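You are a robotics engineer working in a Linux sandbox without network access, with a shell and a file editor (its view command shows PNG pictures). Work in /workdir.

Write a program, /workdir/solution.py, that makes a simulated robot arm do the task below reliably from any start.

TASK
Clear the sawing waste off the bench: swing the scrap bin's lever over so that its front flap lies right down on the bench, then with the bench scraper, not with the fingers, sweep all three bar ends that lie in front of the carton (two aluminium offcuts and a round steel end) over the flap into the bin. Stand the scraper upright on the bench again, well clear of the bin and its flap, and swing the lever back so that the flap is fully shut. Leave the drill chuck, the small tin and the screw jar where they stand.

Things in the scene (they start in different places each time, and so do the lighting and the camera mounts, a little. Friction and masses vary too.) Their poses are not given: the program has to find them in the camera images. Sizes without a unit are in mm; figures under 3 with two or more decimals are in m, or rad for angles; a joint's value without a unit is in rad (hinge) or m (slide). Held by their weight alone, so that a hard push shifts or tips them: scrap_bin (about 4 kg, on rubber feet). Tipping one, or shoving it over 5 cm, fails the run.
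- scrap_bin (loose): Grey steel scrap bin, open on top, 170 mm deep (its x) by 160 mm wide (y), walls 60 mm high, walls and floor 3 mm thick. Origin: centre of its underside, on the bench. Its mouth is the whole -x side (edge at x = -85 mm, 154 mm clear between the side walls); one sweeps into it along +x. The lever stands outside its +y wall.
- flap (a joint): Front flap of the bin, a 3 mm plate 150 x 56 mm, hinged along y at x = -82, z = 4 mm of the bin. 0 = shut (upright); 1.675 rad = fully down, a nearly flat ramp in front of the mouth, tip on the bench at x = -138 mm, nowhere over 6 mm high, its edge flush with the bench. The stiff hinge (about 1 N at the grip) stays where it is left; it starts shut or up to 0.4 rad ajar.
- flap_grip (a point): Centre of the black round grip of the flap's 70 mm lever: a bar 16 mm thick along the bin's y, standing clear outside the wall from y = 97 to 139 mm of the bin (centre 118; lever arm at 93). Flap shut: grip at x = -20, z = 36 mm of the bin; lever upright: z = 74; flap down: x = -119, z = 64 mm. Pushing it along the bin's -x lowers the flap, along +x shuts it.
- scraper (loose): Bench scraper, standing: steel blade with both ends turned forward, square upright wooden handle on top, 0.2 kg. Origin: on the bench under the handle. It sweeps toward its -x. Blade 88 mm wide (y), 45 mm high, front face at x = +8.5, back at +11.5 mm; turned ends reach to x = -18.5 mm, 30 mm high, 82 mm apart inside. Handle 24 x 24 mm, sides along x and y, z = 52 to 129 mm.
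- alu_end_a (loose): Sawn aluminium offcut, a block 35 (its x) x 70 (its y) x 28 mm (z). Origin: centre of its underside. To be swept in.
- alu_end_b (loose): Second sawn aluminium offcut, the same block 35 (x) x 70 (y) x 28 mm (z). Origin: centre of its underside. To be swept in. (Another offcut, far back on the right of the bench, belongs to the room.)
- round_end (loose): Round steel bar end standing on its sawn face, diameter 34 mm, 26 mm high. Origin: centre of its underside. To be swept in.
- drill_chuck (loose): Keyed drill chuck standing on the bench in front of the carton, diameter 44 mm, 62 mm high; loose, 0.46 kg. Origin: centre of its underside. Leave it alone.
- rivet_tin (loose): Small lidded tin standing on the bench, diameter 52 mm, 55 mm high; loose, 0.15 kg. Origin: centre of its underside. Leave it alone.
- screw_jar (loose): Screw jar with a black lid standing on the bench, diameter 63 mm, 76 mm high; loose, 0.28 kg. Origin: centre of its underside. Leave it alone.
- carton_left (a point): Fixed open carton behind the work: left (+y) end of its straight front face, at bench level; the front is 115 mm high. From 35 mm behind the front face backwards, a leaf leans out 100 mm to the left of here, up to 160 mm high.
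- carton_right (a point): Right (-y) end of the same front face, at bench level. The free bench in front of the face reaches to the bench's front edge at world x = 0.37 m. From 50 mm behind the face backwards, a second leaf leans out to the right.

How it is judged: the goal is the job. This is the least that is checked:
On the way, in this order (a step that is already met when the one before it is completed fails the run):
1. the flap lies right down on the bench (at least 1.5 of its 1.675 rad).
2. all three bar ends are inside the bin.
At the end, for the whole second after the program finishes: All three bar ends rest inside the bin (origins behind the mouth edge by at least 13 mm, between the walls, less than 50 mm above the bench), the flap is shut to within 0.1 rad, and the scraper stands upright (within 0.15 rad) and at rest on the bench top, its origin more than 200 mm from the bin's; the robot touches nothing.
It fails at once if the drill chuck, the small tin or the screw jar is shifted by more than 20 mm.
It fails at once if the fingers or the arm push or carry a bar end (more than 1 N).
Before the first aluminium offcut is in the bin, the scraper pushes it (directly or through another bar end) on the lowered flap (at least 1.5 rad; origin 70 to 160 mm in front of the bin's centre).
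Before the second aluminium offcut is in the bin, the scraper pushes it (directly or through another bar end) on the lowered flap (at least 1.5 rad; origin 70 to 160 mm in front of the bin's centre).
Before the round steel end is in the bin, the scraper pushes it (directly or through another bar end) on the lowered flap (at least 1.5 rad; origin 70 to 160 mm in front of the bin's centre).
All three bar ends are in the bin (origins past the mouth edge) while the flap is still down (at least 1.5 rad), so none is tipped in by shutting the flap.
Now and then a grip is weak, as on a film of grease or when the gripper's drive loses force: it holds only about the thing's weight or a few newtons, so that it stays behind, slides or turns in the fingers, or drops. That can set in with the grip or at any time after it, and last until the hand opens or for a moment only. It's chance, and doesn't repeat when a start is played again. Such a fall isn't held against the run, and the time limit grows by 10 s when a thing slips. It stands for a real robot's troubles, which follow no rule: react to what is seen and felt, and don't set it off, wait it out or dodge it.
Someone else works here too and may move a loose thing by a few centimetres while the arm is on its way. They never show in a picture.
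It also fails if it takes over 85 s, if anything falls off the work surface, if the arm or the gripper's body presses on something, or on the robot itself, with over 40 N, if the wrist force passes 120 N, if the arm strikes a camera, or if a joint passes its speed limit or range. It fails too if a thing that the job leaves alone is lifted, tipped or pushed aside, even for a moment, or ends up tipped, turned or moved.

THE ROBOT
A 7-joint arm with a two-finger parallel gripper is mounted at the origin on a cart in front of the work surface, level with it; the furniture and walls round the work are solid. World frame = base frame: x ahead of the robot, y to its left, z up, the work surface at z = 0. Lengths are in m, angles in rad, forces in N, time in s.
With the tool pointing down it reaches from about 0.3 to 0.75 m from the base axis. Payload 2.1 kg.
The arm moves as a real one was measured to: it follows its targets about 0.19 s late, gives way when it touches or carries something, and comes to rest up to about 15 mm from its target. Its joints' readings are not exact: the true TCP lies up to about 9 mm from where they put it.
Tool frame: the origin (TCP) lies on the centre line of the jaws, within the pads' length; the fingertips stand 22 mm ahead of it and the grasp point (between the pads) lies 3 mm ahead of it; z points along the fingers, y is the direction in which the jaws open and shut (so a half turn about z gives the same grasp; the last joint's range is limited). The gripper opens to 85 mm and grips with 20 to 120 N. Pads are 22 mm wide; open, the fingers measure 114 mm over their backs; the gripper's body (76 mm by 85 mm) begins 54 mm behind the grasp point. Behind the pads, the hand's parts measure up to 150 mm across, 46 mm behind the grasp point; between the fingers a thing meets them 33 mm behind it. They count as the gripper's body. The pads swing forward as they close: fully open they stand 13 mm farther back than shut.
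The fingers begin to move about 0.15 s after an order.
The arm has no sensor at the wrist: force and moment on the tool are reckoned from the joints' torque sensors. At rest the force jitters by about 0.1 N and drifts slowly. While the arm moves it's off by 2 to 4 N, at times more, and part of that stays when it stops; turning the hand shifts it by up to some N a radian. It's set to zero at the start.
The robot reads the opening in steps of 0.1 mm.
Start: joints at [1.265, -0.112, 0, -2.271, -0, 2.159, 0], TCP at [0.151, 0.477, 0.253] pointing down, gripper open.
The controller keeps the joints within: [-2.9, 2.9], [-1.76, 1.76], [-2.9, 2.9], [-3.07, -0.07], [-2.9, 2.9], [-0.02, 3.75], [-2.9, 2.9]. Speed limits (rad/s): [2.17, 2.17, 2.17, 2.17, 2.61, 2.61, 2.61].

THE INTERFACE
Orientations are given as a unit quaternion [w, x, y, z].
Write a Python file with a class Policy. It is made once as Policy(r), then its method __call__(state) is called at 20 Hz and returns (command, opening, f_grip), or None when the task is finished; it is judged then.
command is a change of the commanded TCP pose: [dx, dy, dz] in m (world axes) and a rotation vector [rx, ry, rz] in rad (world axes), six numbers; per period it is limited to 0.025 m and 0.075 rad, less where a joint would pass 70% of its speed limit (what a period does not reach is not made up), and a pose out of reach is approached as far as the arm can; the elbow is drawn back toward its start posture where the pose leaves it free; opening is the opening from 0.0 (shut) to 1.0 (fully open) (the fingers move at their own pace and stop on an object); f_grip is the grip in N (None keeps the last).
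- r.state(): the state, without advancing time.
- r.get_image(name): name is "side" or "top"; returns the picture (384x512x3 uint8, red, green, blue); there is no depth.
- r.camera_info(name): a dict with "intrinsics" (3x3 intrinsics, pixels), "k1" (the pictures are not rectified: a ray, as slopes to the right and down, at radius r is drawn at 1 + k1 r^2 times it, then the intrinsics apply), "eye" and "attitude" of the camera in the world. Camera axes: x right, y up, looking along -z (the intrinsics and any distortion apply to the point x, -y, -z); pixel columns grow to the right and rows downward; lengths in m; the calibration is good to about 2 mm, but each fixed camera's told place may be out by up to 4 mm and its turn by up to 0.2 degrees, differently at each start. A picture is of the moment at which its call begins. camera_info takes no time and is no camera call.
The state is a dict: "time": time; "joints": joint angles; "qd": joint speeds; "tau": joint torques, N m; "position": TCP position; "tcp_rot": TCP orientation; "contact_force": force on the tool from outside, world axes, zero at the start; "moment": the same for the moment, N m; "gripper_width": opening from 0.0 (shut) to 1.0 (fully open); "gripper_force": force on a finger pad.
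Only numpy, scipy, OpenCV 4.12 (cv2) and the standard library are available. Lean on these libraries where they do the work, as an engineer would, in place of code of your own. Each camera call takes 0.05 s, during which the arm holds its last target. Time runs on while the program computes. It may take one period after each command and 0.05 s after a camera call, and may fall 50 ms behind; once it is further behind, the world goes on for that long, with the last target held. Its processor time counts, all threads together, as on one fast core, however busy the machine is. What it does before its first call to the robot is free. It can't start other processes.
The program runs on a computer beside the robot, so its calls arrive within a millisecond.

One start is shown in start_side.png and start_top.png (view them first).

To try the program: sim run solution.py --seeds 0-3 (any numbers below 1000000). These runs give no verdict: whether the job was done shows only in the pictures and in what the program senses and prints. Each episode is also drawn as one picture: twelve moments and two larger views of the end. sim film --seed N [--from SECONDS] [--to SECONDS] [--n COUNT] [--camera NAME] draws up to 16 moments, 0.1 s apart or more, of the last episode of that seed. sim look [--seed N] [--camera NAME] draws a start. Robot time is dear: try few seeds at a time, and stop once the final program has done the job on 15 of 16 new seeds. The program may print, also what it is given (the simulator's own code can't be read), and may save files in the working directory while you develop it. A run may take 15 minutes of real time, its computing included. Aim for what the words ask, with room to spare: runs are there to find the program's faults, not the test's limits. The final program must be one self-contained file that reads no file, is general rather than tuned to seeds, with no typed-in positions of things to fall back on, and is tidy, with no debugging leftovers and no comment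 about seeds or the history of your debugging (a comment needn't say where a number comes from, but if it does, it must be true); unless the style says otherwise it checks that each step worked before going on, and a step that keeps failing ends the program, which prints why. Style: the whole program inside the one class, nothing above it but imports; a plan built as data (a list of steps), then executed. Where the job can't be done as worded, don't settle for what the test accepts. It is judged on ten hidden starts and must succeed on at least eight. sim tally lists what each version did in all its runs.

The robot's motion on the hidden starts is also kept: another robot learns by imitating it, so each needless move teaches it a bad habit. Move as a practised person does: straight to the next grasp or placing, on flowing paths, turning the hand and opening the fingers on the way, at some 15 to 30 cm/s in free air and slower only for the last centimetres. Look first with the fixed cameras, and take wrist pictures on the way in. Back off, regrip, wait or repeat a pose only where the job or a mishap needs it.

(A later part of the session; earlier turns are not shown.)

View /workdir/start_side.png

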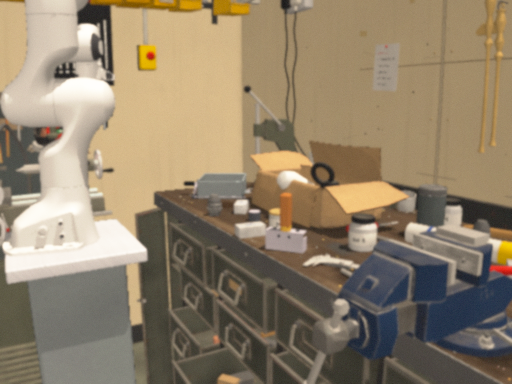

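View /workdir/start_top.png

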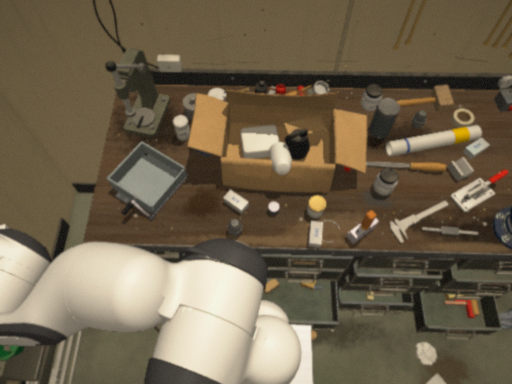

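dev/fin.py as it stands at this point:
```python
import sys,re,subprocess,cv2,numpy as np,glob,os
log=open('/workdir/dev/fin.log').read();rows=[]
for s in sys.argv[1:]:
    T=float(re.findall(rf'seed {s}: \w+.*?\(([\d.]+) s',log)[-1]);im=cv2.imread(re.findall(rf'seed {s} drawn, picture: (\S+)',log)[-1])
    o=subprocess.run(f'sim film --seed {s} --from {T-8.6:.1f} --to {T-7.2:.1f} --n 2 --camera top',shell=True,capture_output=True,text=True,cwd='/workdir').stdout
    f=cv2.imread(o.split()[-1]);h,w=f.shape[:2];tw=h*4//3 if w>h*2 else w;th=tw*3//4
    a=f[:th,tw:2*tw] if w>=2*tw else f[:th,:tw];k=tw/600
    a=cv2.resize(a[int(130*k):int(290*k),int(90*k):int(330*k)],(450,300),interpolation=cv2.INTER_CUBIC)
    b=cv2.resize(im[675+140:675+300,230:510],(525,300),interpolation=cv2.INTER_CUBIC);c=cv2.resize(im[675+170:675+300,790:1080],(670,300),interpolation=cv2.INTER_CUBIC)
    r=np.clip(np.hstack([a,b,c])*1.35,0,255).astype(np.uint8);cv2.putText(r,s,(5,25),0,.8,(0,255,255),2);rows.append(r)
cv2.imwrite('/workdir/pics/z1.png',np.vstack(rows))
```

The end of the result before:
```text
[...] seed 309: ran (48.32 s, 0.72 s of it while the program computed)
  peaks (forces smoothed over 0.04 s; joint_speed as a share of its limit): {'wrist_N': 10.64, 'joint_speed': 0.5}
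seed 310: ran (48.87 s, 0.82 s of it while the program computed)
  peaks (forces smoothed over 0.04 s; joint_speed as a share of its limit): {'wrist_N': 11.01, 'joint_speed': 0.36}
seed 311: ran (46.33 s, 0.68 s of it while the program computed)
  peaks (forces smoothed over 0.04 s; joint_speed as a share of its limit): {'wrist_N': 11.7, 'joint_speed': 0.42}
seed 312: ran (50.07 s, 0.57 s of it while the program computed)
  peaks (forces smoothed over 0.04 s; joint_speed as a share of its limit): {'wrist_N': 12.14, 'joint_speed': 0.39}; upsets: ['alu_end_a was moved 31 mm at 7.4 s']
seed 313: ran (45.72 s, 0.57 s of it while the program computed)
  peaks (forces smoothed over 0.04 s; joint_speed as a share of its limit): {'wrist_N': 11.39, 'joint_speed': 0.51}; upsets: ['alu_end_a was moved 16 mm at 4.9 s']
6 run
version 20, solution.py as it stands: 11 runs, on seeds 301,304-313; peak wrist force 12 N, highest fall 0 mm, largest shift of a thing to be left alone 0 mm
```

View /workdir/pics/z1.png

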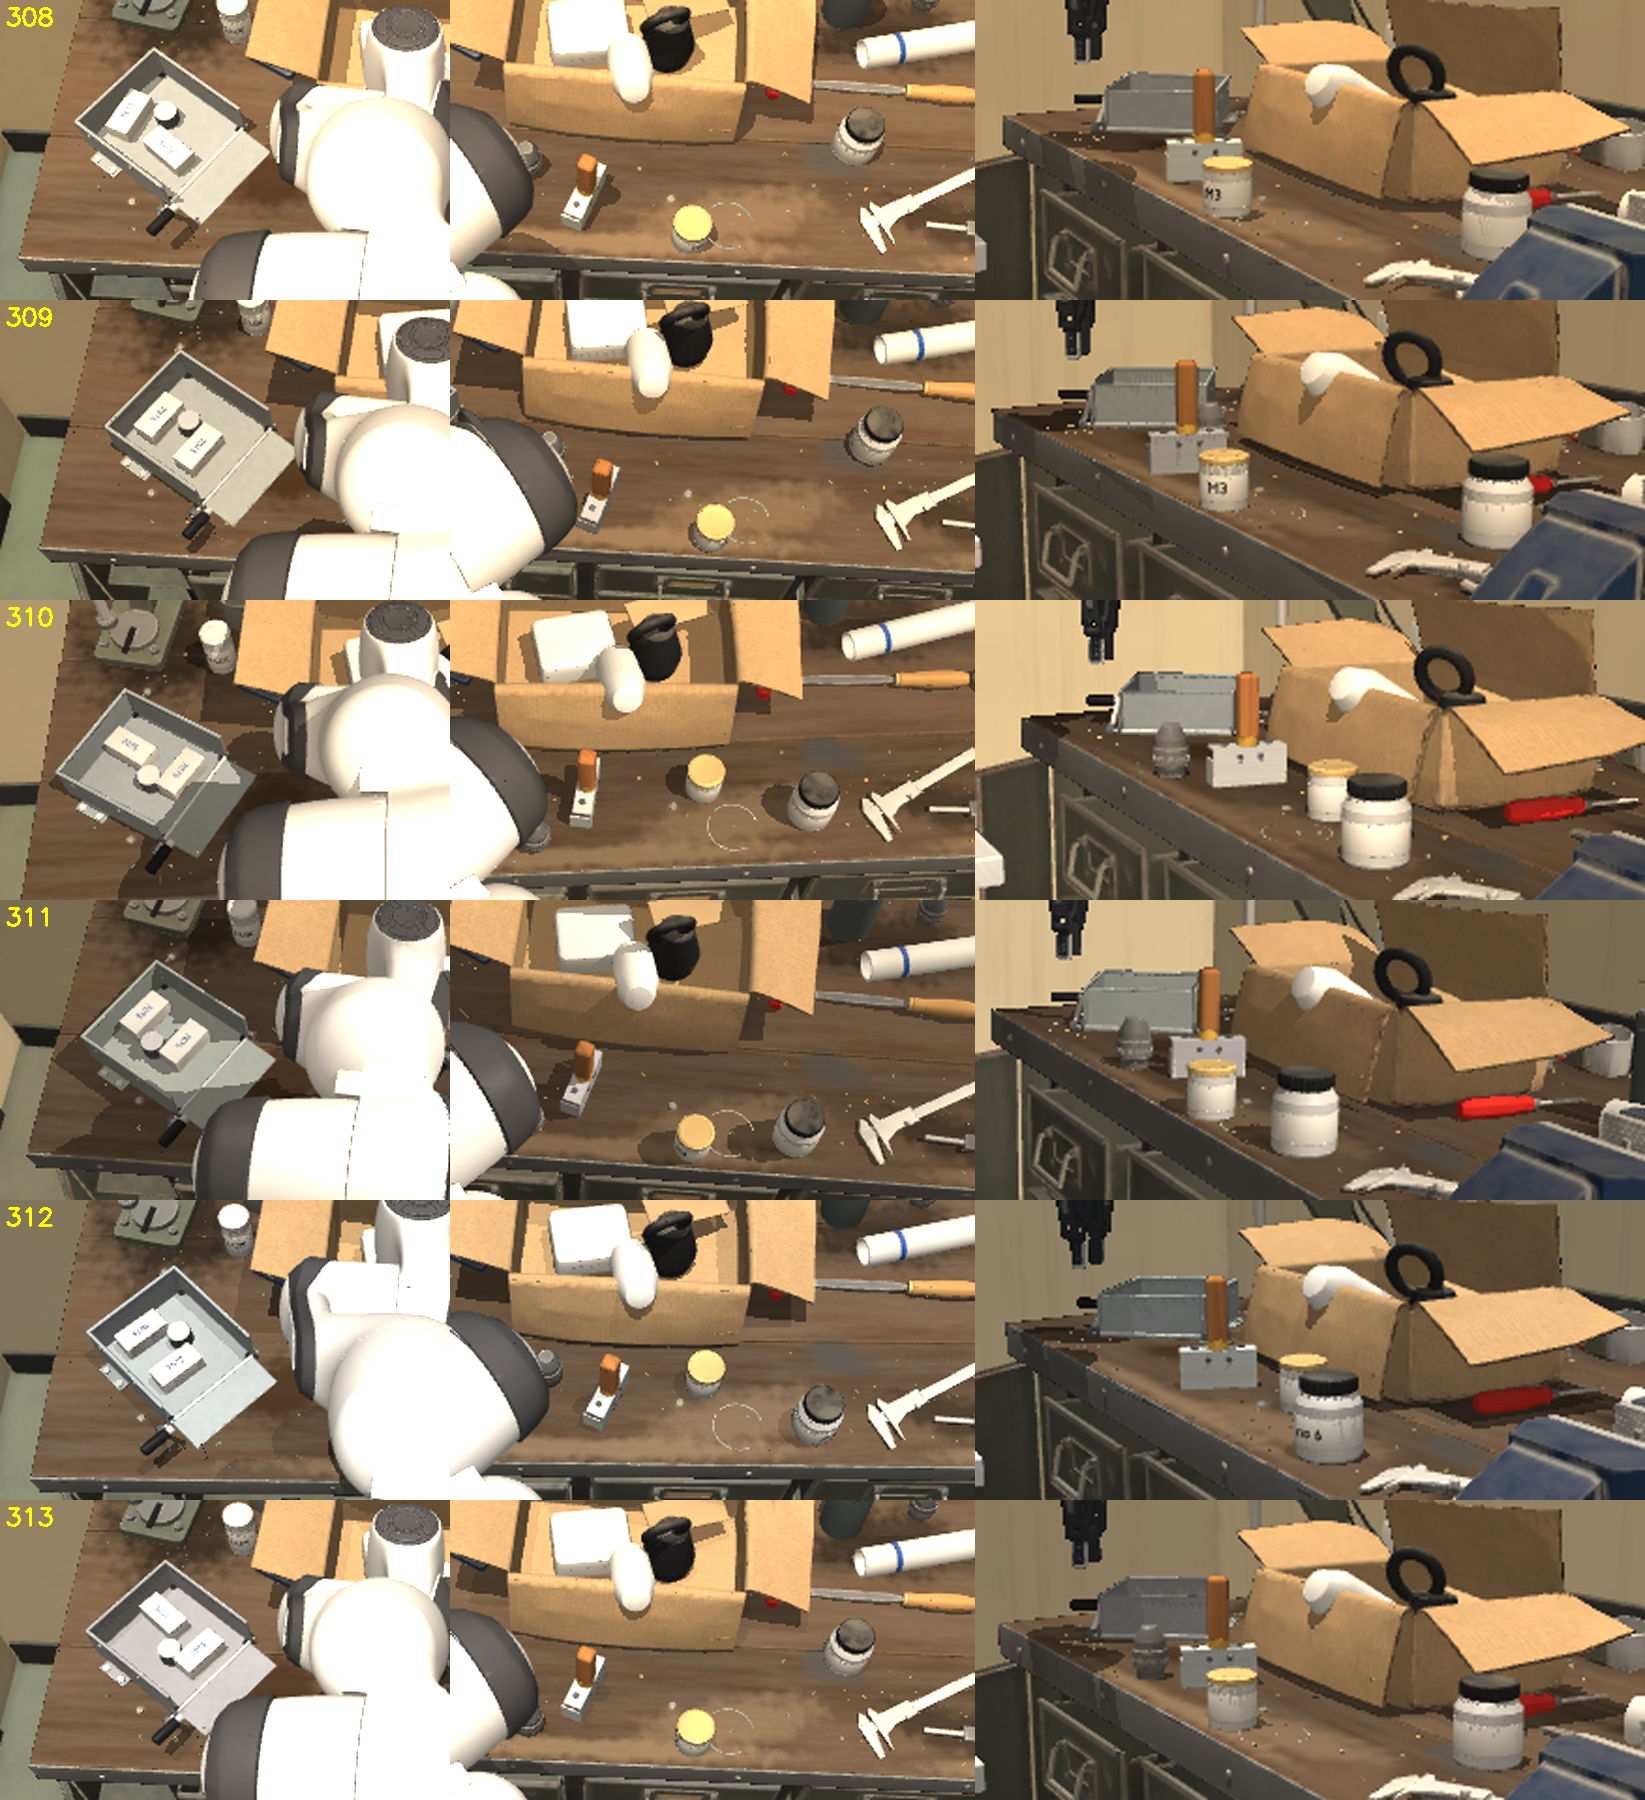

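```bash
cd /workdir; sed -n '613,786p' solution.py; sed -n '/def survey/,$p' solution.py; python3 - <<'E'
import ast,re
s=open('/workdir/solution.py').read();t=ast.parse(s)
print([type(n).__name__ for n in t.body])
for f in t.body[-1].body:
    if isinstance(f,ast.FunctionDef):
        if len(re.findall(r'\b'+f.name+r'\b',s))<2: print('unused',f.name)
        st={n.id for n in ast.walk(f) if isinstance(n,ast.Name) and isinstance(n.ctx,ast.Store)}|{a.arg for a in f.args.args};ld={n.id for n in ast.walk(f) if isinstance(n,ast.Name) and isinstance(n.ctx,ast.Load)}
        if st-ld-{'_','self'}: print(f.name,st-ld-{'_','self'})
for a in set(re.findall(r'^    ([A-Z_]+) =',s,re.M)):
    if s.count('self.'+a)<1: print('unused',a)
E
```

```text
    # ------------------------------------------------------------------ keeping watch

    def watch(self):
        """Runs beside the plan, a little each period: follows the scraper in the hand and notices changes."""
        while True:
            for name in ("side", "top"):
                if self.busy and (name == "top" or not self.holding):
                    yield
                    continue
                view = self.look(name)
                if self.holding:
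                    self.things["scraper"] = self.held_pose(view.state)
                    if name == "side":
                        self.track_scraper(view)
                yield
                if not self.busy and "scraper" not in self.missing:
                    yield from self.review(view)
                yield from self.wait(view.state["time"] + 0.25 - self.state["time"])

    def track_scraper(self, view):
        """Compare the scraper in the side view with where the arm puts it: small differences correct
        the offsets, a large one down the handle or a turn in the fingers means that it has slipped."""
        pose = self.things["scraper"]
        outline = self.outline(view, "scraper", pose)
        if outline.share < 0.35:
            return
        axes, handle = view.camera.pose[:3, :2].T, self.pose((0, 0, self.depth))
        shift, support = self.fit([outline], lambda u, v: self.pose(np.c_[u, v] @ axes) @ pose, (0.008, 0.008), 8)
        falls = np.arange(0, np.clip(pose[2, 3] + 0.004, 0.005, 0.044), 0.002)
        fall, turn = (grid.ravel() for grid in np.meshgrid(np.r_[falls, 0], np.arange(-6, 7) * 0.04))
        tries = (self.pose(shift[0] * axes[0]) @ pose @ handle @ self.pose(turn=np.c_[turn, 0 * turn, 0 * turn])
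                 @ self.pose(np.c_[0 * fall, 0 * fall, -self.depth - fall]))
        tries[-1], fall[-1], turn[-1] = self.pose(shift @ axes) @ pose, 0, 0
        spine = self.apply(tries, [(0.011, 0, z) for z in (0.03, 0.036, 0.054, 0.06)])
        supports = (self.edge_support(outline, tries) / len(outline.points)
                    + self.sample(view.tint, self.project(view.camera, spine)) @ [0.25, 0.25, -0.25, -0.25])
        best = np.argmax(supports)
        gain = supports[best] - supports[-1]
        self.doubt[[7, 8, 10], [7, 8, 10]] += 0.003 ** 2 * self.distance(pose, self.tracked)
        self.tracked = pose
        astray = (fall[best] > 0.007 or abs(turn[best]) > 0.1) and gain > 0.2 and supports[best] > 2
        self.alarms = self.alarms + 1 if astray else 0
        if self.alarms > 1 or astray and gain > 0.6:
            self.slipped = True
            self.set_depth(self.depth + fall[best])
        elif support > 1.3 and not astray:
            self.correct(axes @ self.sensitivity(view.state), shift, 0.002 if support > 1.8 else 0.005)

    def review(self, view):
        """See whether the things still are where they were thought to be."""
        if "flap" in self.unchecked:
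            self.check_flap(view)
        if "scraper" in self.unchecked and self.swept() and not self.holding and view.name == "side":
            self.check_scraper(view)
        blocks = sorted(self.PIECES[:2], key=lambda block: -self.in_bin_frame(block)[0])
        for name in ("scraper", *blocks, "round", "bin", *self.GUARDED):
            if self.busy or name in self.missing or name == "scraper" and (self.holding or self.swept()):
                continue
            if name in self.PIECES and (name in self.unchecked or self.in_bin(name)):
                if name in self.unchecked and view.name == "top":
                    self.check_piece(view, name)
                    yield
                continue
            pose = self.things[name]
            outline = self.outline(view, name, pose)
            if outline.share < 0.55:
                continue
            support, usual = self.support_near(outline, pose), self.support.get((view.name, name))
            if not usual or support < 0.75 * usual:
                self.relocate(view, name, outline.share, support, usual)
                yield

    def relocate(self, view, name, share, support, usual):
        """Search round a thing's last place, and report it as news if it is found elsewhere."""
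        old = self.things[name]
        if view.name == "top":
            yaws = self.yaw(old) + np.arange(-3, 4) * 0.1 if name in ("bin", "scraper") else None
            score, pose = self.search(view, name, self.around(old, 0.06), yaws)
            pose, found = self.refine([view], name, pose, 0.009 if name == "bin" else 0.005)
            good = score > 0.55 and found > 1.1 * support
            if not usual and share > 0.85 and score > 0.55:
                self.support["top", name], good = found, True
        else:
            pose, found = self.scan(view, name, old, 0.045)
            good = found > max(1.4 * support, 0.78 * (usual or 2.5), 1.9) and self.distance(pose, old) > 0.008
        if good:
            self.things[name] = pose
            if view.name == "side":  # it sees depth poorly: have the top view measure afresh
                self.support.pop(("top", name), None)
            if name == "bin":
                self.set_flap(self.flap_angle)
            if self.distance(pose, old) > 0.004 or abs(self.wrap(self.yaw(pose) - self.yaw(old), np.pi)) > 0.15:
                self.news.add(name)

    def report_missing(self, name):
        self.missing.add(name)
        self.news.add(name)

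    def check_flap(self, view):
        """Once the hand is off the lever, see that the flap stayed: down from above, shut from the side."""
        down = self.flap_angle > 1
        if view.name != ("top" if down else "side") or self.outline(view, "flap", self.things["flap"]).share < 0.75:
            return
        if np.linalg.norm(self.held_pose(view.state)[:3, 3] - self.lever_goal(self.flap_angle)[:3]) < 0.055:
            return
        angle = self.measure_flap(view) if down else self.grip_angle(view)
        self.unchecked.discard("flap")
        if angle < 1.5 if down else angle > 0.1:
            self.report_missing("flap")

    def check_scraper(self, side):
        """Once the hand is away from the parked scraper, see that it stands."""
        pose = self.things["scraper"]
        if self.distance(self.held_pose(side.state), pose) > 0.15:
            self.unchecked.discard("scraper")
            spots = pose[:3, 3] + np.outer(np.linspace(-0.04, 0.04, 21), side.camera.pose[:3, 0])
            if self.handle_match(side, spots).max() < 2.5:
                self.report_missing("scraper")

    def check_piece(self, view, name):
        """See where a piece that was pushed has come to lie."""
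        old = self.things[name]
        if self.hidden(view, self.apply(old, [(x, y, 0) for x in (-0.04, 0.04) for y in (-0.04, 0.04)]), {}).any():
            return
        if "scraper" in self.missing or self.distance(self.things["scraper"], old) < 0.09:
            return
        if name == "round" and self.unchecked & set(self.PIECES[:2]):
            return
        self.unchecked.discard(name)
        pose, support = self.find_in_bin(view, name, old, 16)
        if support > self.PIECE_SUPPORT:
            self.things[name] = pose
            if self.in_bin(name):
                self.delivered.add(name)
            else:
                self.news.add(name)
        elif name not in self.delivered:
            self.report_missing(name)

    def recognise(self, views, name):
        """Search the views far and wide for a missing thing; true if it is found."""
        top, side = views
        if name == "flap":
            if self.outline(top, "bin", self.things["bin"]).share < 0.9:
                return False
            self.relocate(top, "bin", 1.0, 0.0, None)
            angle = self.measure_flap(top)
            angle = self.grip_angle(side) if angle < 0.7 else angle
            self.set_flap(self.FLAP_DOWN if angle > 1.62 else max(angle, 0.0))
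            self.missing.discard(name)
            return True
        if name == "scraper":
            pose, support = self.find_scraper(views, self.things[name])
            just_let_go = self.rested is not None and self.distance(pose, self.things[name]) < 0.03
            found = support > 1.1 and (just_let_go or self.outline(top, name, pose).share > 0.6)
            if not found and (fallen := self.find_fallen(top)) is not None:
                self.things["fallen"] = fallen
                return True
        else:
            score, pose = self.search_strip(top, name, self.carton.right - 0.05, self.carton.left + 0.14)
            pose, support = self.refine([top], name, pose)
            found = score > 0.75 and support > 2
            if not found and self.outline(top, "bin", self.things["bin"]).share > 0.9:
                for x, least in ((0.04, self.PIECE_SUPPORT), (-0.035, self.PIECE_SUPPORT), (-0.11, 1.9)):
                    spots = self.things["bin"] @ self.flat(x, [-0.033, 0.033], 0, 0.003)
                    pose, support = self.best([self.find_in_bin(top, name, spot, 0) for spot in spots])
                    if found := support > least:
                        break
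        if found:
            self.things[name] = pose
            self.missing.discard(name)
            self.unchecked.discard(name)
        return found

    def survey(self):
        """Find everything in one picture from each camera."""
        top, side = views = [self.look("top"), self.look("side")]
        self.carton = self.find_carton(top)
        front = (self.carton.right - 0.03, self.carton.left + 0.03)
        bench = (-0.48, self.carton.left + 0.05, 0.05)
        strips = {"bin": (self.carton.left + 0.1, self.carton.left + 0.33, 0.08), "tin": bench, "scraper": bench,
                  "jar": bench, "block_1": front, "block_2": front, "round": front, "chuck": front}
        matches = {name: self.search_strip(top, name, *strip) for name, strip in strips.items()}
        while matches:
            name = max(matches, key=lambda key: matches[key][0])
            score, pose = matches.pop(name)
            if score < 0.4 and name != "scraper":
                raise RuntimeError(f"the {name} is not to be seen")
            self.things[name], _ = self.refine([top], name, pose, 0.012 if name == "bin" else 0.005)
            for other, (_, rival) in matches.items():
                if self.distance(pose, rival) < 0.06:
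                    matches[other] = self.search_strip(top, other, *strips[other])
        self.align_side_camera(side, self.PIECES + self.GUARDED, (0.016, 0.016, 1e-9, 1e-9))
        self.face_bin(views)
        guess = self.things["scraper"]
        backward = guess[:3, 0] @ (self.things["bin"] - guess)[:3, 3] > 0
        self.things["scraper"], support = self.find_scraper(views, guess @ self.flat(0, 0, np.pi * backward))
        if support < 1.3:
            raise RuntimeError("the scraper is not to be seen")
        for name in self.PIECES + ("chuck",):
            if self.outline(top, name, self.things[name]).share < 0.8:
                guesses = self.things[name], self.scan(side, name, self.things[name], 0.035, self.HALF_TURN)[0]
                self.things[name], _ = self.best([self.refine(views, name, guess) for guess in guesses])
        self.align_side_camera(side, self.things, (0.002, 0.002, 0.009, 0.009))
        for view in views:
            for name, pose in self.things.items():
                outline = self.outline(view, name, pose)
                if outline.share > (0.85 if view is top else 0.5):
                    self.support[view.name, name] = self.support_near(outline, pose)

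    def face_bin(self, views):
        """Of the bin's quarter turns that open toward the bar ends, keep the one whose lever and flap show."""
        start, fits = self.things["bin"], []
        toward = start[:3, 3] - self.things["round"][:3, 3]
        for quarter in range(4):
            pose = start @ self.flat(0, 0, quarter * np.pi / 2)
            if pose[:3, 0] @ toward > 0:
                _, pose = self.search(views[0], "bin", self.around(pose, 0.03), self.yaw(pose) + np.arange(-2, 3) / 12)
                pose, rim = self.refine(views[:1], "bin", pose, 0.009)
                pose, rim = self.refine(views[:1], "bin", pose, 0.003)
                self.things["bin"] = pose
                fits.append((rim + self.fit_flap(views, pose, 0.2, 0.25)[1], pose))
        self.things["bin"] = max(fits, key=lambda fit: fit[0])[1]
        self.set_flap(np.clip(self.grip_angle(views[1]), 0, 0.45))

    def floor(self, places):
        """Height of what is underfoot: the bench, or the lowered flap and the bin's floor."""
        x, y, _ = self.apply(np.linalg.inv(self.things["bin"]), places).T
        return np.interp(x, [-0.165, -0.12], [0, 0.003]) * (np.abs(y) < 0.12)

    def handle_match(self, view, spots):
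        """How well the view shows an orange handle standing on a steel blade at each of the spots."""
        def hue(heights, offsets=(0,)):
            points = [offset * view.camera.pose[:3, 0] + [0, 0, z] for z in heights for offset in offsets]
            return np.clip(self.sample(view.hue, self.project(view.camera, spots[:, None] + points)), -2.5, 1).mean(1)

        shaft, above = (0.06, 0.075, 0.09, 0.105, 0.12), 0.137 if view.name == "side" else 0.17
        return hue(shaft, (-0.02, 0.02)) + hue([above]) / 2 + hue((0.015, 0.036)) - 2.5 * hue(shaft)

    def find_scraper(self, views, guess):
        """Fit the standing scraper where its handle shows; what the views leave open is taken from the guess.
        Gives the pose and its support."""
        top, side = views
        spots = self.bench_grid(0.005)[:60].reshape(-1, 3)
        spots[:, 2] = self.floor(spots)
        matches = self.handle_match(side, spots)
        spots, matches = (values[np.argsort(-matches)[:400]] for values in (spots, matches))
        covered = self.hidden(top, spots + [0, 0, 0.12], {}) | self.hidden(top, spots + [-0.03, 0, 0.03], {})
        overhead = np.where(covered, 2, self.handle_match(top, spots))
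        best = np.argmax(matches + overhead - 50 * np.minimum(np.linalg.norm(spots - guess[:3, 3], axis=1), 0.05))
        spot = self.flat(*spots[best, :2], self.yaw(guess), spots[best, 2])
        if not covered[best] and not spot[2, 3]:
            _, spot = self.search(top, "scraper", self.around(spot, 0.012), np.arange(0, np.pi, 0.1))
        fits = [self.refine(views, "scraper", spot @ self.flat(0, 0, turn), 0.006) for turn in (0, np.pi)]
        pose, _ = max(fits, key=lambda fit: fit[1] + 0.08 * fit[0][:3, 0] @ guess[:3, 0])
        pose, support = self.refine(views, "scraper", pose, 0.003)
        return pose, support * (matches[best] > 3 and overhead[best] > 1)

    def find_fallen(self, top):
        """The scraper lying flat, its x axis along the handle, or None."""
        yaws = np.arange(0, 2 * np.pi, 0.15)
        matches = [self.search_strip(top, "fallen", self.carton.right - 0.2, self.carton.left + 0.14, 0.02, yaws),
                   self.search(top, "fallen", self.around(self.things["bin"] @ self.flat(-0.06, 0, 0), 0.11), yaws)]
        for _, pose in matches:
            pose, support = self.refine([top], "fallen", pose, 0.008)
            handle = self.apply(pose, [[(x, 0, 0.024) for x in np.linspace(0, 0.055, 8)]])
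            if support > 1.2 and self.sample(top.hue, self.project(top.camera, handle)).max() < -0.8:
                return pose
        return None

    # ------------------------------------------------------------------ planning the sweeps

    def in_bin_frame(self, name):
        return (np.linalg.inv(self.things["bin"]) @ self.things[name])[:3, 3]

    def in_bin(self, name):
        x, y, _ = self.in_bin_frame(name)
        return name not in self.missing and -0.079 + self.half_depth(name) < x < 0.085 and abs(y) < 0.077

    @staticmethod
    def box_distance(local, half_length, half_width):
        """Signed distances of points (complex) from a rectangle round the origin."""
        along, across = np.abs(local.real) - half_length, np.abs(local.imag) - half_width
        return np.hypot(np.maximum(along, 0), np.maximum(across, 0)) + np.minimum(np.maximum(along, across), 0)

    def gaps(self, centre, heading, half_length, half_width, rows):
        """Distances from rectangles (complex centres) to circles (rows of x, y, radius)."""
        local = (rows[:, 0] + 1j * rows[:, 1] - centre[..., None]) * np.exp(-1j * heading)[..., None]
        return self.box_distance(local, half_length, half_width) - rows[:, 2]

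    def obstacles(self, piece):
        """Rows of x, y, radius and wanted clearance for all that a sweep has to miss."""
        rows = [(*self.things[name][:2, 3], self.RADIUS[name], 0.024) for name in self.GUARDED]
        for name in self.PIECES:
            if name != piece and not self.in_bin(name):
                spots = [(0, 0, 0)] if name == "round" else [(0, -0.02, 0), (0, 0, 0), (0, 0.02, 0)]
                rows += [(x, y, 0.02, 0.010) for x, y, _ in self.apply(self.things[name], spots)]
        walls = [(x, y, 0) for x in (-0.085, -0.06, -0.035, -0.01, 0.015) for y in (-0.08, 0.08)]
        lever = [(-0.119, 0.093, 0), (-0.119, 0.13, 0)]
        rows += [(x, y, 0.003, 0.012) for x, y, _ in self.apply(self.things["bin"], walls + lever)]
        rows += [(np.polyval(self.carton.line, y) + 0.005, y, 0.005, 0.008)
                 for y in (self.carton.left, self.carton.right)]
        return np.array(rows)

    def resting_place(self, piece, depth):
        """Where in the bin a piece is to end up: behind it the earlier ones, blocks to one side and the
        round end to the other, so that there is room even if both blocks come in end first."""
        filled = min([0.080] + [self.in_bin_frame(name)[0] - self.half_depth(name) for name in self.PIECES
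                                if name != piece and self.in_bin(name)])
        side = 1 if self.things["chuck"][0, 3] > (self.BENCH_EDGE + self.carton.x) / 2 else -1
        return max(filled - 0.006 - depth, -0.064 + depth), side * (-0.02 if piece == "round" else 0.016)

    def half_depth(self, name):
        """Half a piece's extent along the bin."""
        turn = self.yaw(self.things[name]) - self.yaw(self.things["bin"])
        return 0.017 if name == "round" else 0.0175 * abs(np.cos(turn)) + 0.035 * abs(np.sin(turn))

    def plan_sweep(self, piece):
        """The best of the ways to take a piece squarely on one of its faces and steer it into the bin."""
        ahead = self.apply(self.things["bin"], [-0.138, 0, 0]) - self.things[piece][:3, 3]
        ahead = np.arctan2(ahead[1], ahead[0]) if np.linalg.norm(ahead) > 0.08 else self.yaw(self.things["bin"])
        if piece == "round":
            return self.shape_sweep(piece, ahead, Record(heading=ahead, skew=1.5, depth=0.017, width=0.017, gap=0.016,
                                                         play=0.008, bend=0.04))
        sweeps = []
        for quarter, way in enumerate((Record(depth=0.0175, width=0.035, gap=0.035, play=0.0006, bend=0.035, skew=0.16),
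                                       Record(depth=0.035, width=0.0175, gap=0.013, play=0.006, bend=0.07, skew=0.06))):
            off = self.wrap(self.yaw(self.things[piece]) + quarter * np.pi / 2 - ahead, np.pi)
            if abs(off) < (1.3, 0.9)[quarter]:
                way.heading = ahead + off
                sweeps.append(self.shape_sweep(piece, way.heading, way))
                if sweeps[-1].cost > 25:
                    sweeps.append(self.shape_sweep(piece, np.pi / 2, way))
        return min(sweeps, key=lambda sweep: sweep.cost + 3 * (sweep.depth > 0.02))

    def shape_sweep(self, piece, first_heading, way):
        """Optimise a spline of the piece's place and the scraper's heading for clearance and easy steering."""
        start, bin_pose = self.things[piece][:2, 3], self.things["bin"]
        goal = self.apply(bin_pose, [*self.resting_place(piece, way.depth), 0])[:2]
        obstacles = self.obstacles(piece)
        corners = self.apply(bin_pose, [(-0.138, -0.075, 0), (-0.138, 0.075, 0)])
        corners = np.c_[corners[:, :2], np.zeros(2), np.full(2, 0.010)]

        guarded = obstacles[:len(self.GUARDED)] * [1, 1, 1, 0.4]
        side = np.linspace(-0.0085, 0.0185, 4) + 0.041j
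        plates = np.r_[side, side.conj(), np.linspace(-0.035j, 0.035j, 11) - 0.0085]

        via = [start]
        for x, y, radius, _ in sorted(guarded, key=lambda row: row[1]):
            if start[1] + 0.04 < y < goal[1]:
                front, rear = (self.BENCH_EDGE - 0.01, x - radius), (x + radius, self.carton.x)
                via.append([np.mean(max(front, rear, key=np.diff)), y])
        mouth = self.apply(bin_pose, [-0.12, 0, 0])[:2]
        via = np.array(via + [mouth] * int(self.in_bin_frame(piece)[0] < -0.15) + [goal])
        run = np.r_[0, np.cumsum(np.linalg.norm(np.diff(via, axis=0), axis=1))]
        count, samples = 6 + int(run[-1] / 0.07), 60
        knots = np.r_[0, 0, 0, np.linspace(0, 1, count - 2), 1, 1, 1]
        basis = BSpline(knots, np.eye(count), 3)(np.linspace(0, 1, samples))
        guess = np.c_[[np.interp(np.convolve(knots[1:-1], np.ones(3) / 3, "valid") * run[-1], run, axis)
                       for axis in via.T]]
        headings = np.arctan2(*np.gradient(guess, axis=1)[::-1])
        headings[0] = first_heading
        first = np.r_[guess[0, 1:-1], guess[1, 1:-1], 0.1 * headings[:-1], 0, 0]

        def unpack(values):
            xs, ys, turns, shift, back = np.split(values, np.cumsum([count - 2, count - 2, count - 1, 1]), 1)
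            one = np.ones((len(values), 1))
            place = (np.hstack([start[0] * one, xs, goal[0] * one]) @ basis.T
                     + 1j * np.hstack([start[1] * one, ys, goal[1] * one]) @ basis.T)
            heading = np.hstack([10 * turns, self.yaw(bin_pose) * one]) @ basis.T
            origin = place + np.exp(1j * heading) * (0.0085 - way.depth + 1j * shift)
            origin = np.c_[origin[:, :1] - (way.gap + back) * np.exp(1j * heading[:, :1]), origin]
            return place, heading, origin, np.c_[shift / way.play, back / 0.008]

        def crowding(centre, heading, half_length, half_width, rows):
            return np.maximum(rows[:, 3] - self.gaps(centre, heading, half_length, half_width, rows), 0).max(-1)

        def residuals(values):
            place, heading, origin, offsets = unpack(values)
            facing = np.c_[heading[:, 0], heading]
            blade = origin + 0.0035 * np.exp(1j * facing)
            reach = blade.real + 0.015 * np.abs(np.cos(facing)) + 0.044 * np.abs(np.sin(facing))
            beside = np.clip((self.carton.left + 0.04 - blade.imag) / 0.03, 0, 1) * np.clip(
                (blade.imag - self.carton.right + 0.04) / 0.03, 0, 1)
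            tight = np.c_[crowding(blade, facing, 0.015, 0.044, obstacles),
                          beside * np.maximum(reach + 0.008 - np.polyval(self.carton.line, blade.imag), 0)]
            tight += 2 * np.maximum(tight - np.repeat([0.011, 0.007], samples + 1), 0)
            tight[:, [0, samples + 1]] *= 2
            landing = origin[:, :1] + plates * np.exp(1j * heading[:, :1]) - place[:, :1]
            landing *= np.exp(-1j * (heading[:, :1] if piece == "round" else way.heading))
            # A piece turns later than the blade does, so it needs room straight ahead too.
            overrun = crowding(place + 0.028 * np.exp(1j * heading), heading, way.depth, way.width, guarded)
            step = np.diff(place) * np.exp(-0.5j * (heading[:, 1:] + heading[:, :-1]))
            length = np.maximum(step.real, 0.2 * run[-1] / samples)
            return np.c_[tight / 0.008,
                         crowding(place, heading, way.depth, way.width, np.vstack([obstacles, corners])) / 0.008,
                         np.maximum(self.BENCH_EDGE + 0.045 - place.real, 0) / 0.02,
                         step.imag / np.sqrt(length) * way.bend / 0.0013,
                         np.diff(heading) / np.sqrt(length) * way.bend * 6,
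                         (step.real * samples / run[-1] - 1) * 0.4,
                         (heading[:, 0] - way.heading) / way.skew,
                         np.maximum(np.abs(heading[:, 0] - way.heading) - 5 * way.skew, 0) / 0.02, offsets,
                         overrun / 0.003,
                         np.maximum(0.008 - self.box_distance(landing, way.depth, way.width).min(1), 0) / 0.001]

        def jacobian(values):
            rows = residuals(values + np.vstack([np.zeros(len(values)), 1e-6 * np.eye(len(values))]))
            return (rows[1:] - rows[0]).T / 1e-6

        best = least_squares(lambda values: residuals(values[None])[0], first, jacobian, x_scale=0.01,
                             max_nfev=18, ftol=0.005)
        place, heading, origin, _ = (part[0] for part in unpack(best.x[None]))
        blade = np.c_[origin.real, origin.imag, np.r_[heading[0], heading] - np.pi]
        turn = heading + (np.pi / 2 if way.depth > 0.02 else 0)
        return Record(cost=best.cost, depth=way.depth, blade=blade, piece=np.c_[place.real, place.imag, turn])
['ImportFrom', 'Import', 'Import', 'ImportFrom', 'ImportFrom', 'ImportFrom', 'ImportFrom', 'ClassDef']
unused __init__
unused __call__
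__call__ {'state'}
```

```bash
cd /workdir; sim run solution.py --seeds 314-319 | tee dev/fin.log | grep -v drawn; python3 dev/fin.py 314 315 316 317 318 319; sim tally | tail -12
```

View /workdir/pics/z1.png

```text
seed 314: ran (58.17 s, 0.67 s of it while the program computed)
  peaks (forces smoothed over 0.04 s; joint_speed as a share of its limit): {'wrist_N': 24.84, 'joint_speed': 0.45}; upsets: ['alu_end_a was moved 18 mm at 6.9 s']
seed 315: ran (47.53 s, 0.53 s of it while the program computed)
  peaks (forces smoothed over 0.04 s; joint_speed as a share of its limit): {'wrist_N': 12.46, 'joint_speed': 0.44}
seed 316: ran (45.51 s, 1.61 s of it while the program computed)
  peaks (forces smoothed over 0.04 s; joint_speed as a share of its limit): {'wrist_N': 17.29, 'joint_speed': 0.41}; upsets: ['alu_end_a was moved 19 mm at 7.1 s']
  printed:
    Giving up: could not sweep in block_1
seed 317: ran (46.21 s, 0.51 s of it while the program computed)
  peaks (forces smoothed over 0.04 s; joint_speed as a share of its limit): {'wrist_N': 11.92, 'joint_speed': 0.48}; upsets: ['alu_end_a was moved 32 mm at 4.7 s']
seed 318: ran (49.3 s, 0.55 s of it while the program computed)
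  peaks (forces smoothed over 0.04 s; joint_speed as a share of its limit): {'wrist_N': 11.33, 'joint_speed': 0.37}
seed 319: ran (47.68 s, 0.62 s of it while the program computed)
  peaks (forces smoothed over 0.04 s; joint_speed as a share of its limit): {'wrist_N': 9.71, 'joint_speed': 0.42}; upsets: ['alu_end_a was moved 15 mm at 6.9 s']
6 run
version 9, dev/capture.py: 64 runs, on seeds 100,200-262; peak wrist force 0 N, highest fall 0 mm, largest shift of a thing to be left alone 0 mm
version 10, dev/trial.py: 1 runs, on seeds 7; peak wrist force 9 N, highest fall 0 mm, largest shift of a thing to be left alone 0 mm
version 11, dev/trial.py: 1 runs, on seeds 10; peak wrist force 29 N, highest fall 5 mm, largest shift of a thing to be left alone 0 mm
version 12, dev/trial.py: 1 runs, on seeds 10; peak wrist force 10 N, highest fall 9 mm, largest shift of a thing to be left alone 0 mm
version 13, dev/trial.py: 1 runs, on seeds 10; peak wrist force 21 N, highest fall 9 mm, largest shift of a thing to be left alone 0 mm
version 14, dev/trial.py: 2 runs, on seeds 15,21; peak wrist force 11 N, highest fall 613 mm, largest shift of a thing to be left alone 6 mm
version 15, dev/trial.py: 1 runs, on seeds 15; peak wrist force 13 N, highest fall 817 mm, largest shift of a thing to be left alone 9 mm
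version 16, dev/trial.py: 1 runs, on seeds 15; peak wrist force 10 N, highest fall 59 mm, largest shift of a thing to be left alone 0 mm
version 17, dev/trial.py: 1 runs, on seeds 15; peak wrist force 11 N, highest fall 50 mm, largest shift of a thing to be left alone 4 mm
version 18, solution.py: 4 runs, on seeds 300-303; peak wrist force 36 N, highest fall 0 mm, largest shift of a thing to be left alone 0 mm
version 19, dev/trial.py: 1 runs, on seeds 301; peak wrist force 35 N, highest fall 0 mm, largest shift of a thing to be left alone 0 mm
version 20, solution.py as it stands: 17 runs, on seeds 301,304-319; peak wrist force 25 N, highest fall 0 mm, largest shift of a thing to be left alone 0 mm
```

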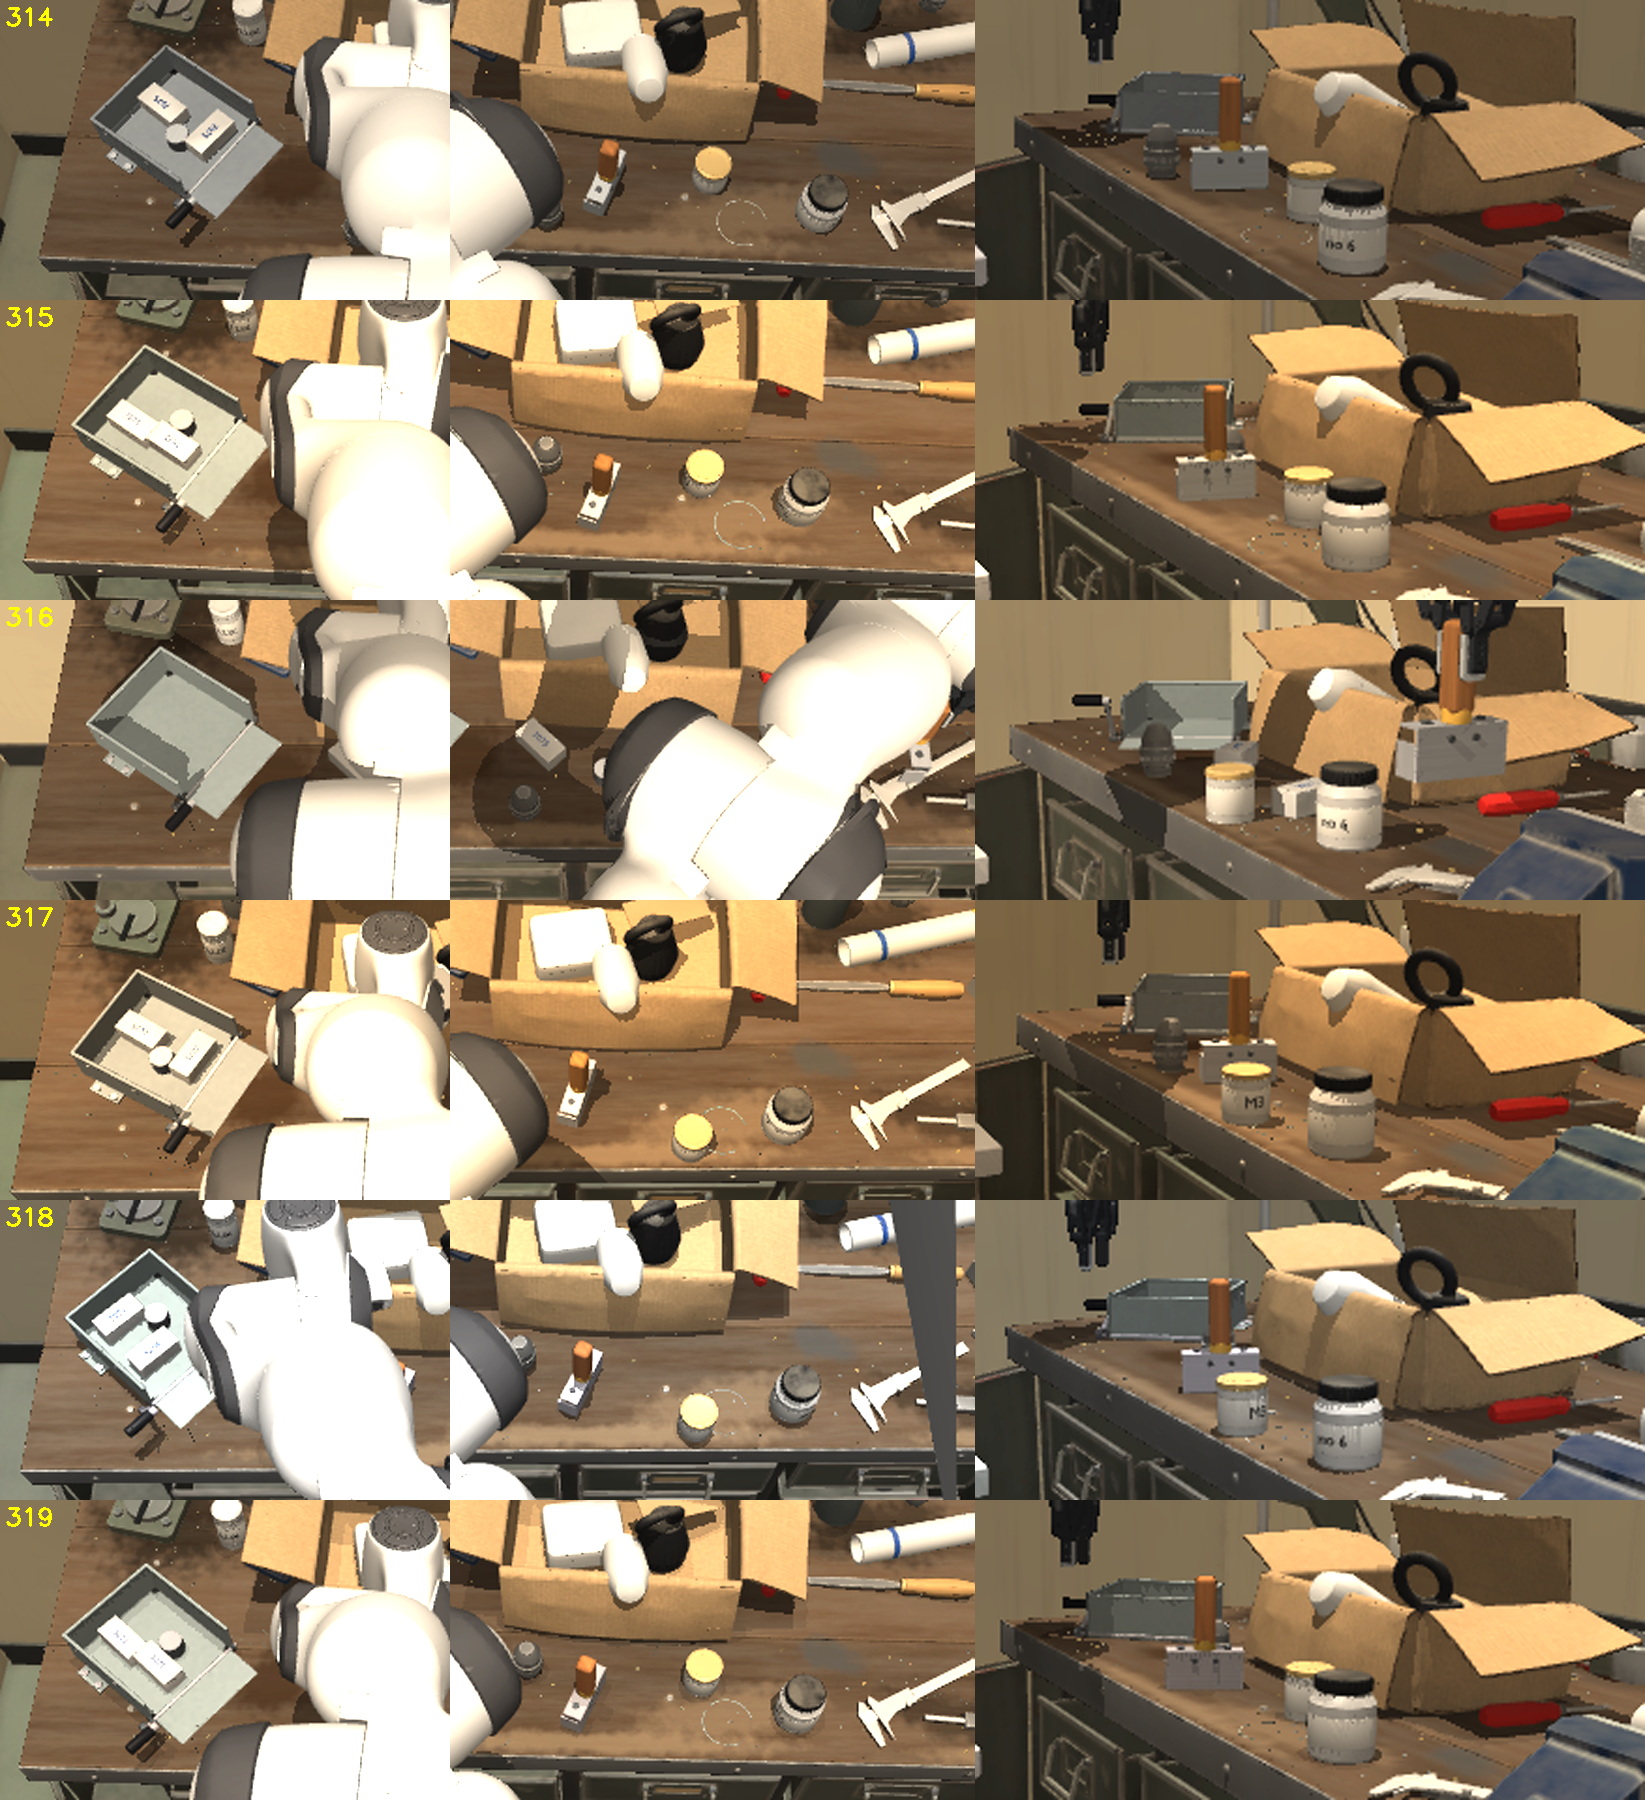

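```bash
cd /workdir; a=$(sim film --seed 316 --from 10 --to 25 --n 16 --camera side | awk '{print $NF}'); b=$(sim film --seed 314 --from 10 --to 25 --n 16 --camera side | awk '{print $NF}'); python3 - $a $b <<'E'
import sys,cv2,numpy as np
out=[]
for f in sys.argv[1:]:
    im=cv2.imread(f);h,w=im.shape[0]//4,im.shape[1]//4;t=[]
    for r in range(4):
        for c in range(4):
            x=im[r*h:(r+1)*h,c*w:(c+1)*w];o=cv2.resize(x[int(.33*h):int(.66*h),int(.33*w):int(.75*w)],(420,220),interpolation=cv2.INTER_CUBIC)
            o=np.clip(o*1.5,0,255).astype(np.uint8);o[:16,:80]=x[:16,:80];t.append(o)
    out+=[np.hstack(t[i:i+4]) for i in range(0,16,4)]
cv2.imwrite('/workdir/pics/z1.png',np.vstack(out))
E
sim tally | tail -1; wc -l solution.py
```

View /workdir/pics/z1.png

```text
version 20, solution.py as it stands: 17 runs, on seeds 301,304-319; peak wrist force 25 N, highest fall 0 mm, largest shift of a thing to be left alone 0 mm
1470 solution.py
```

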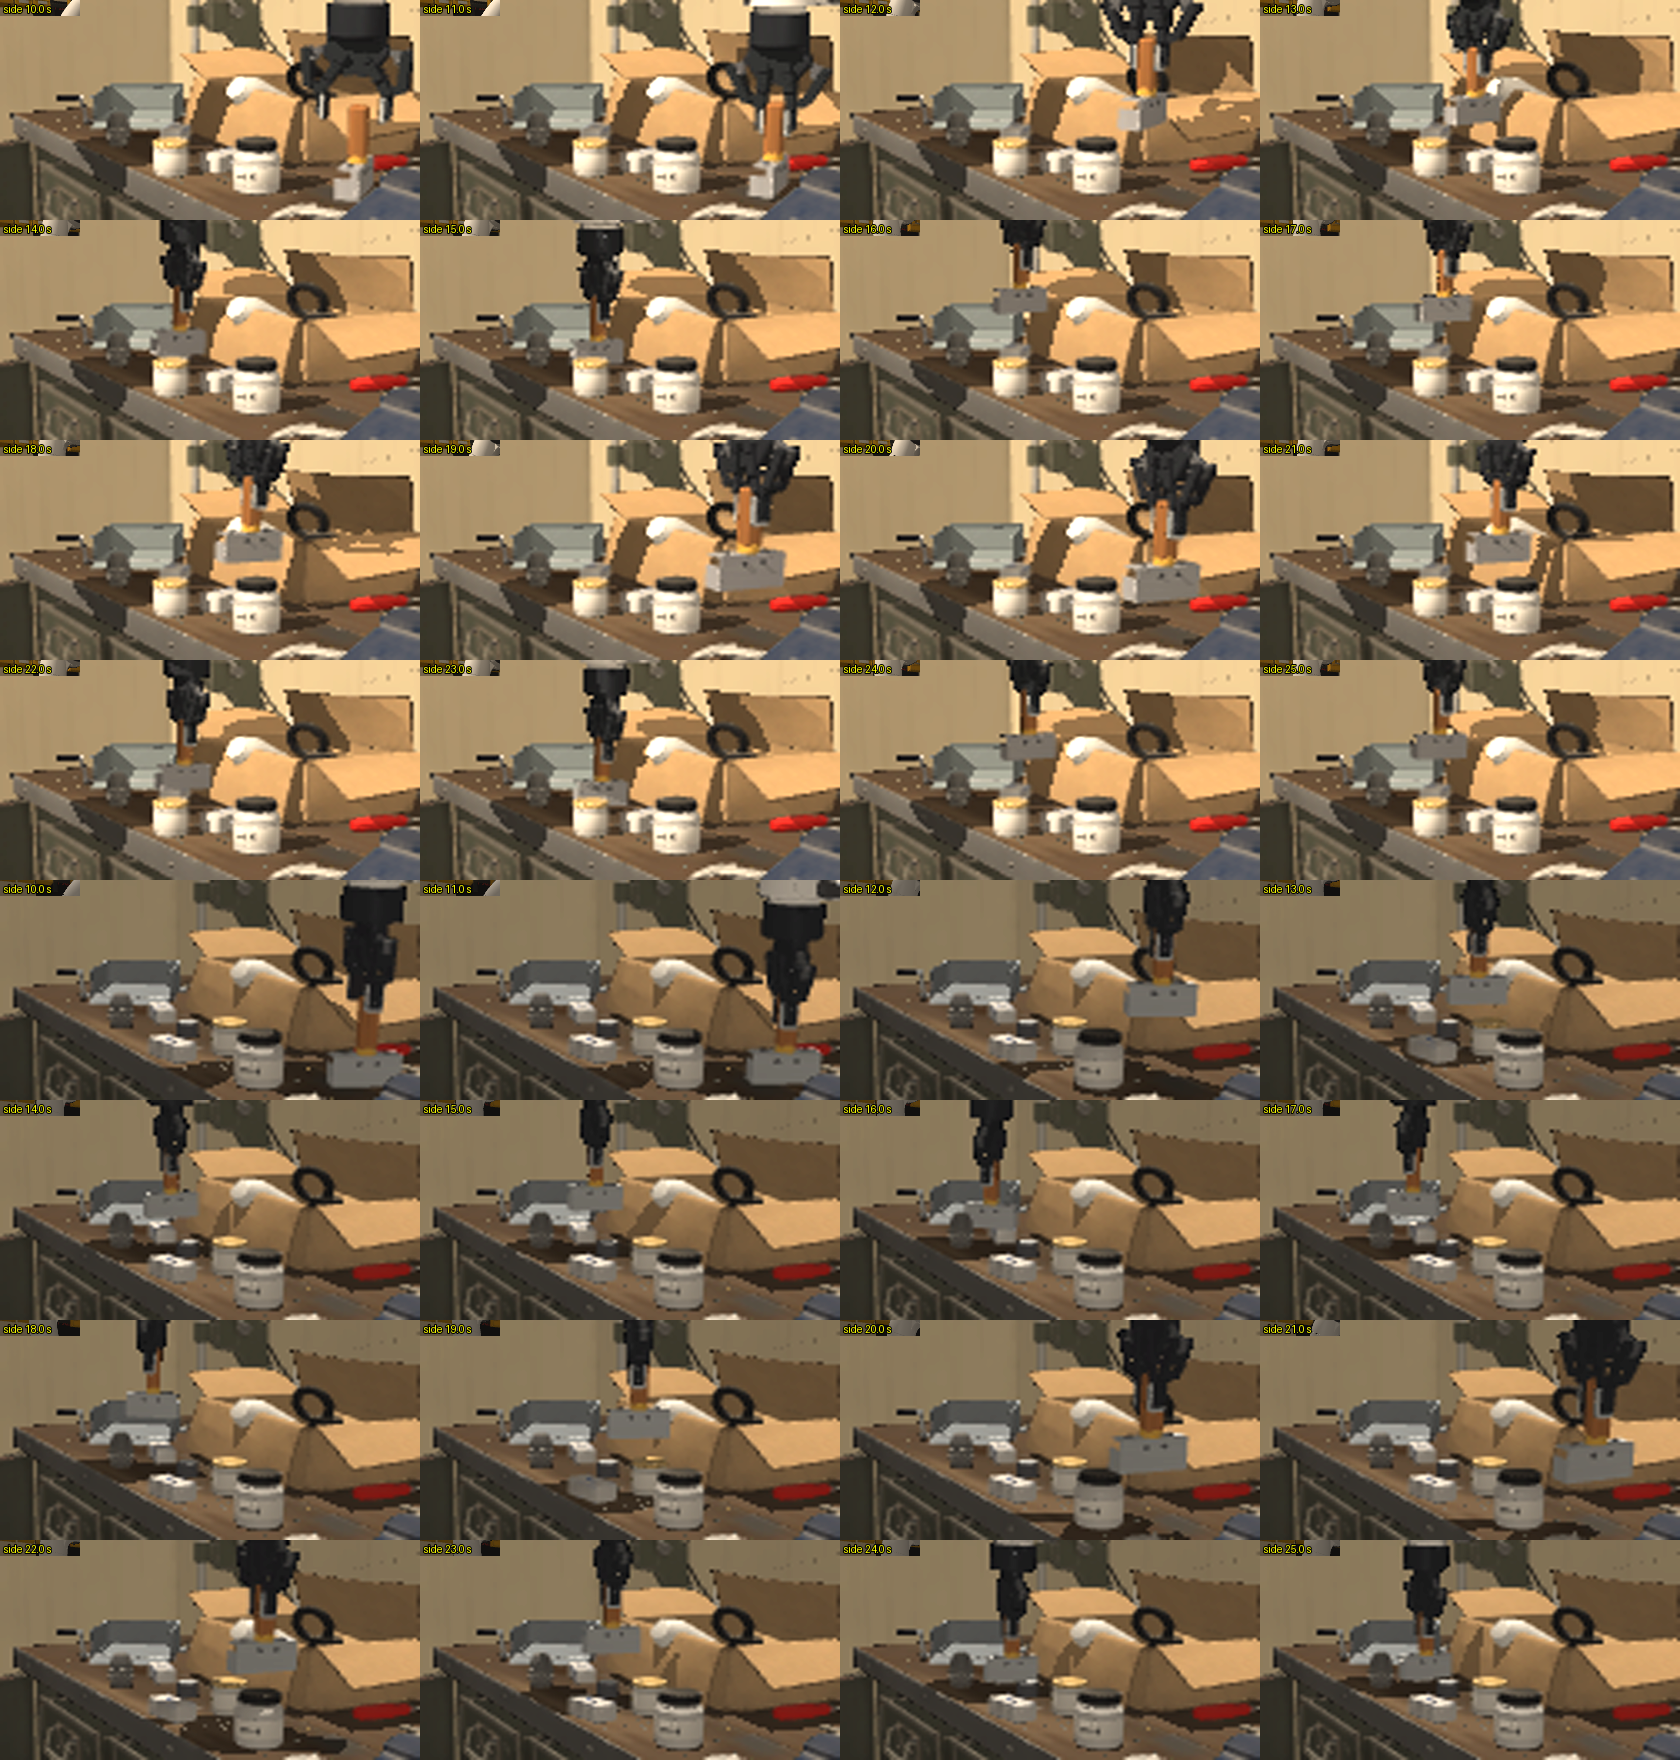

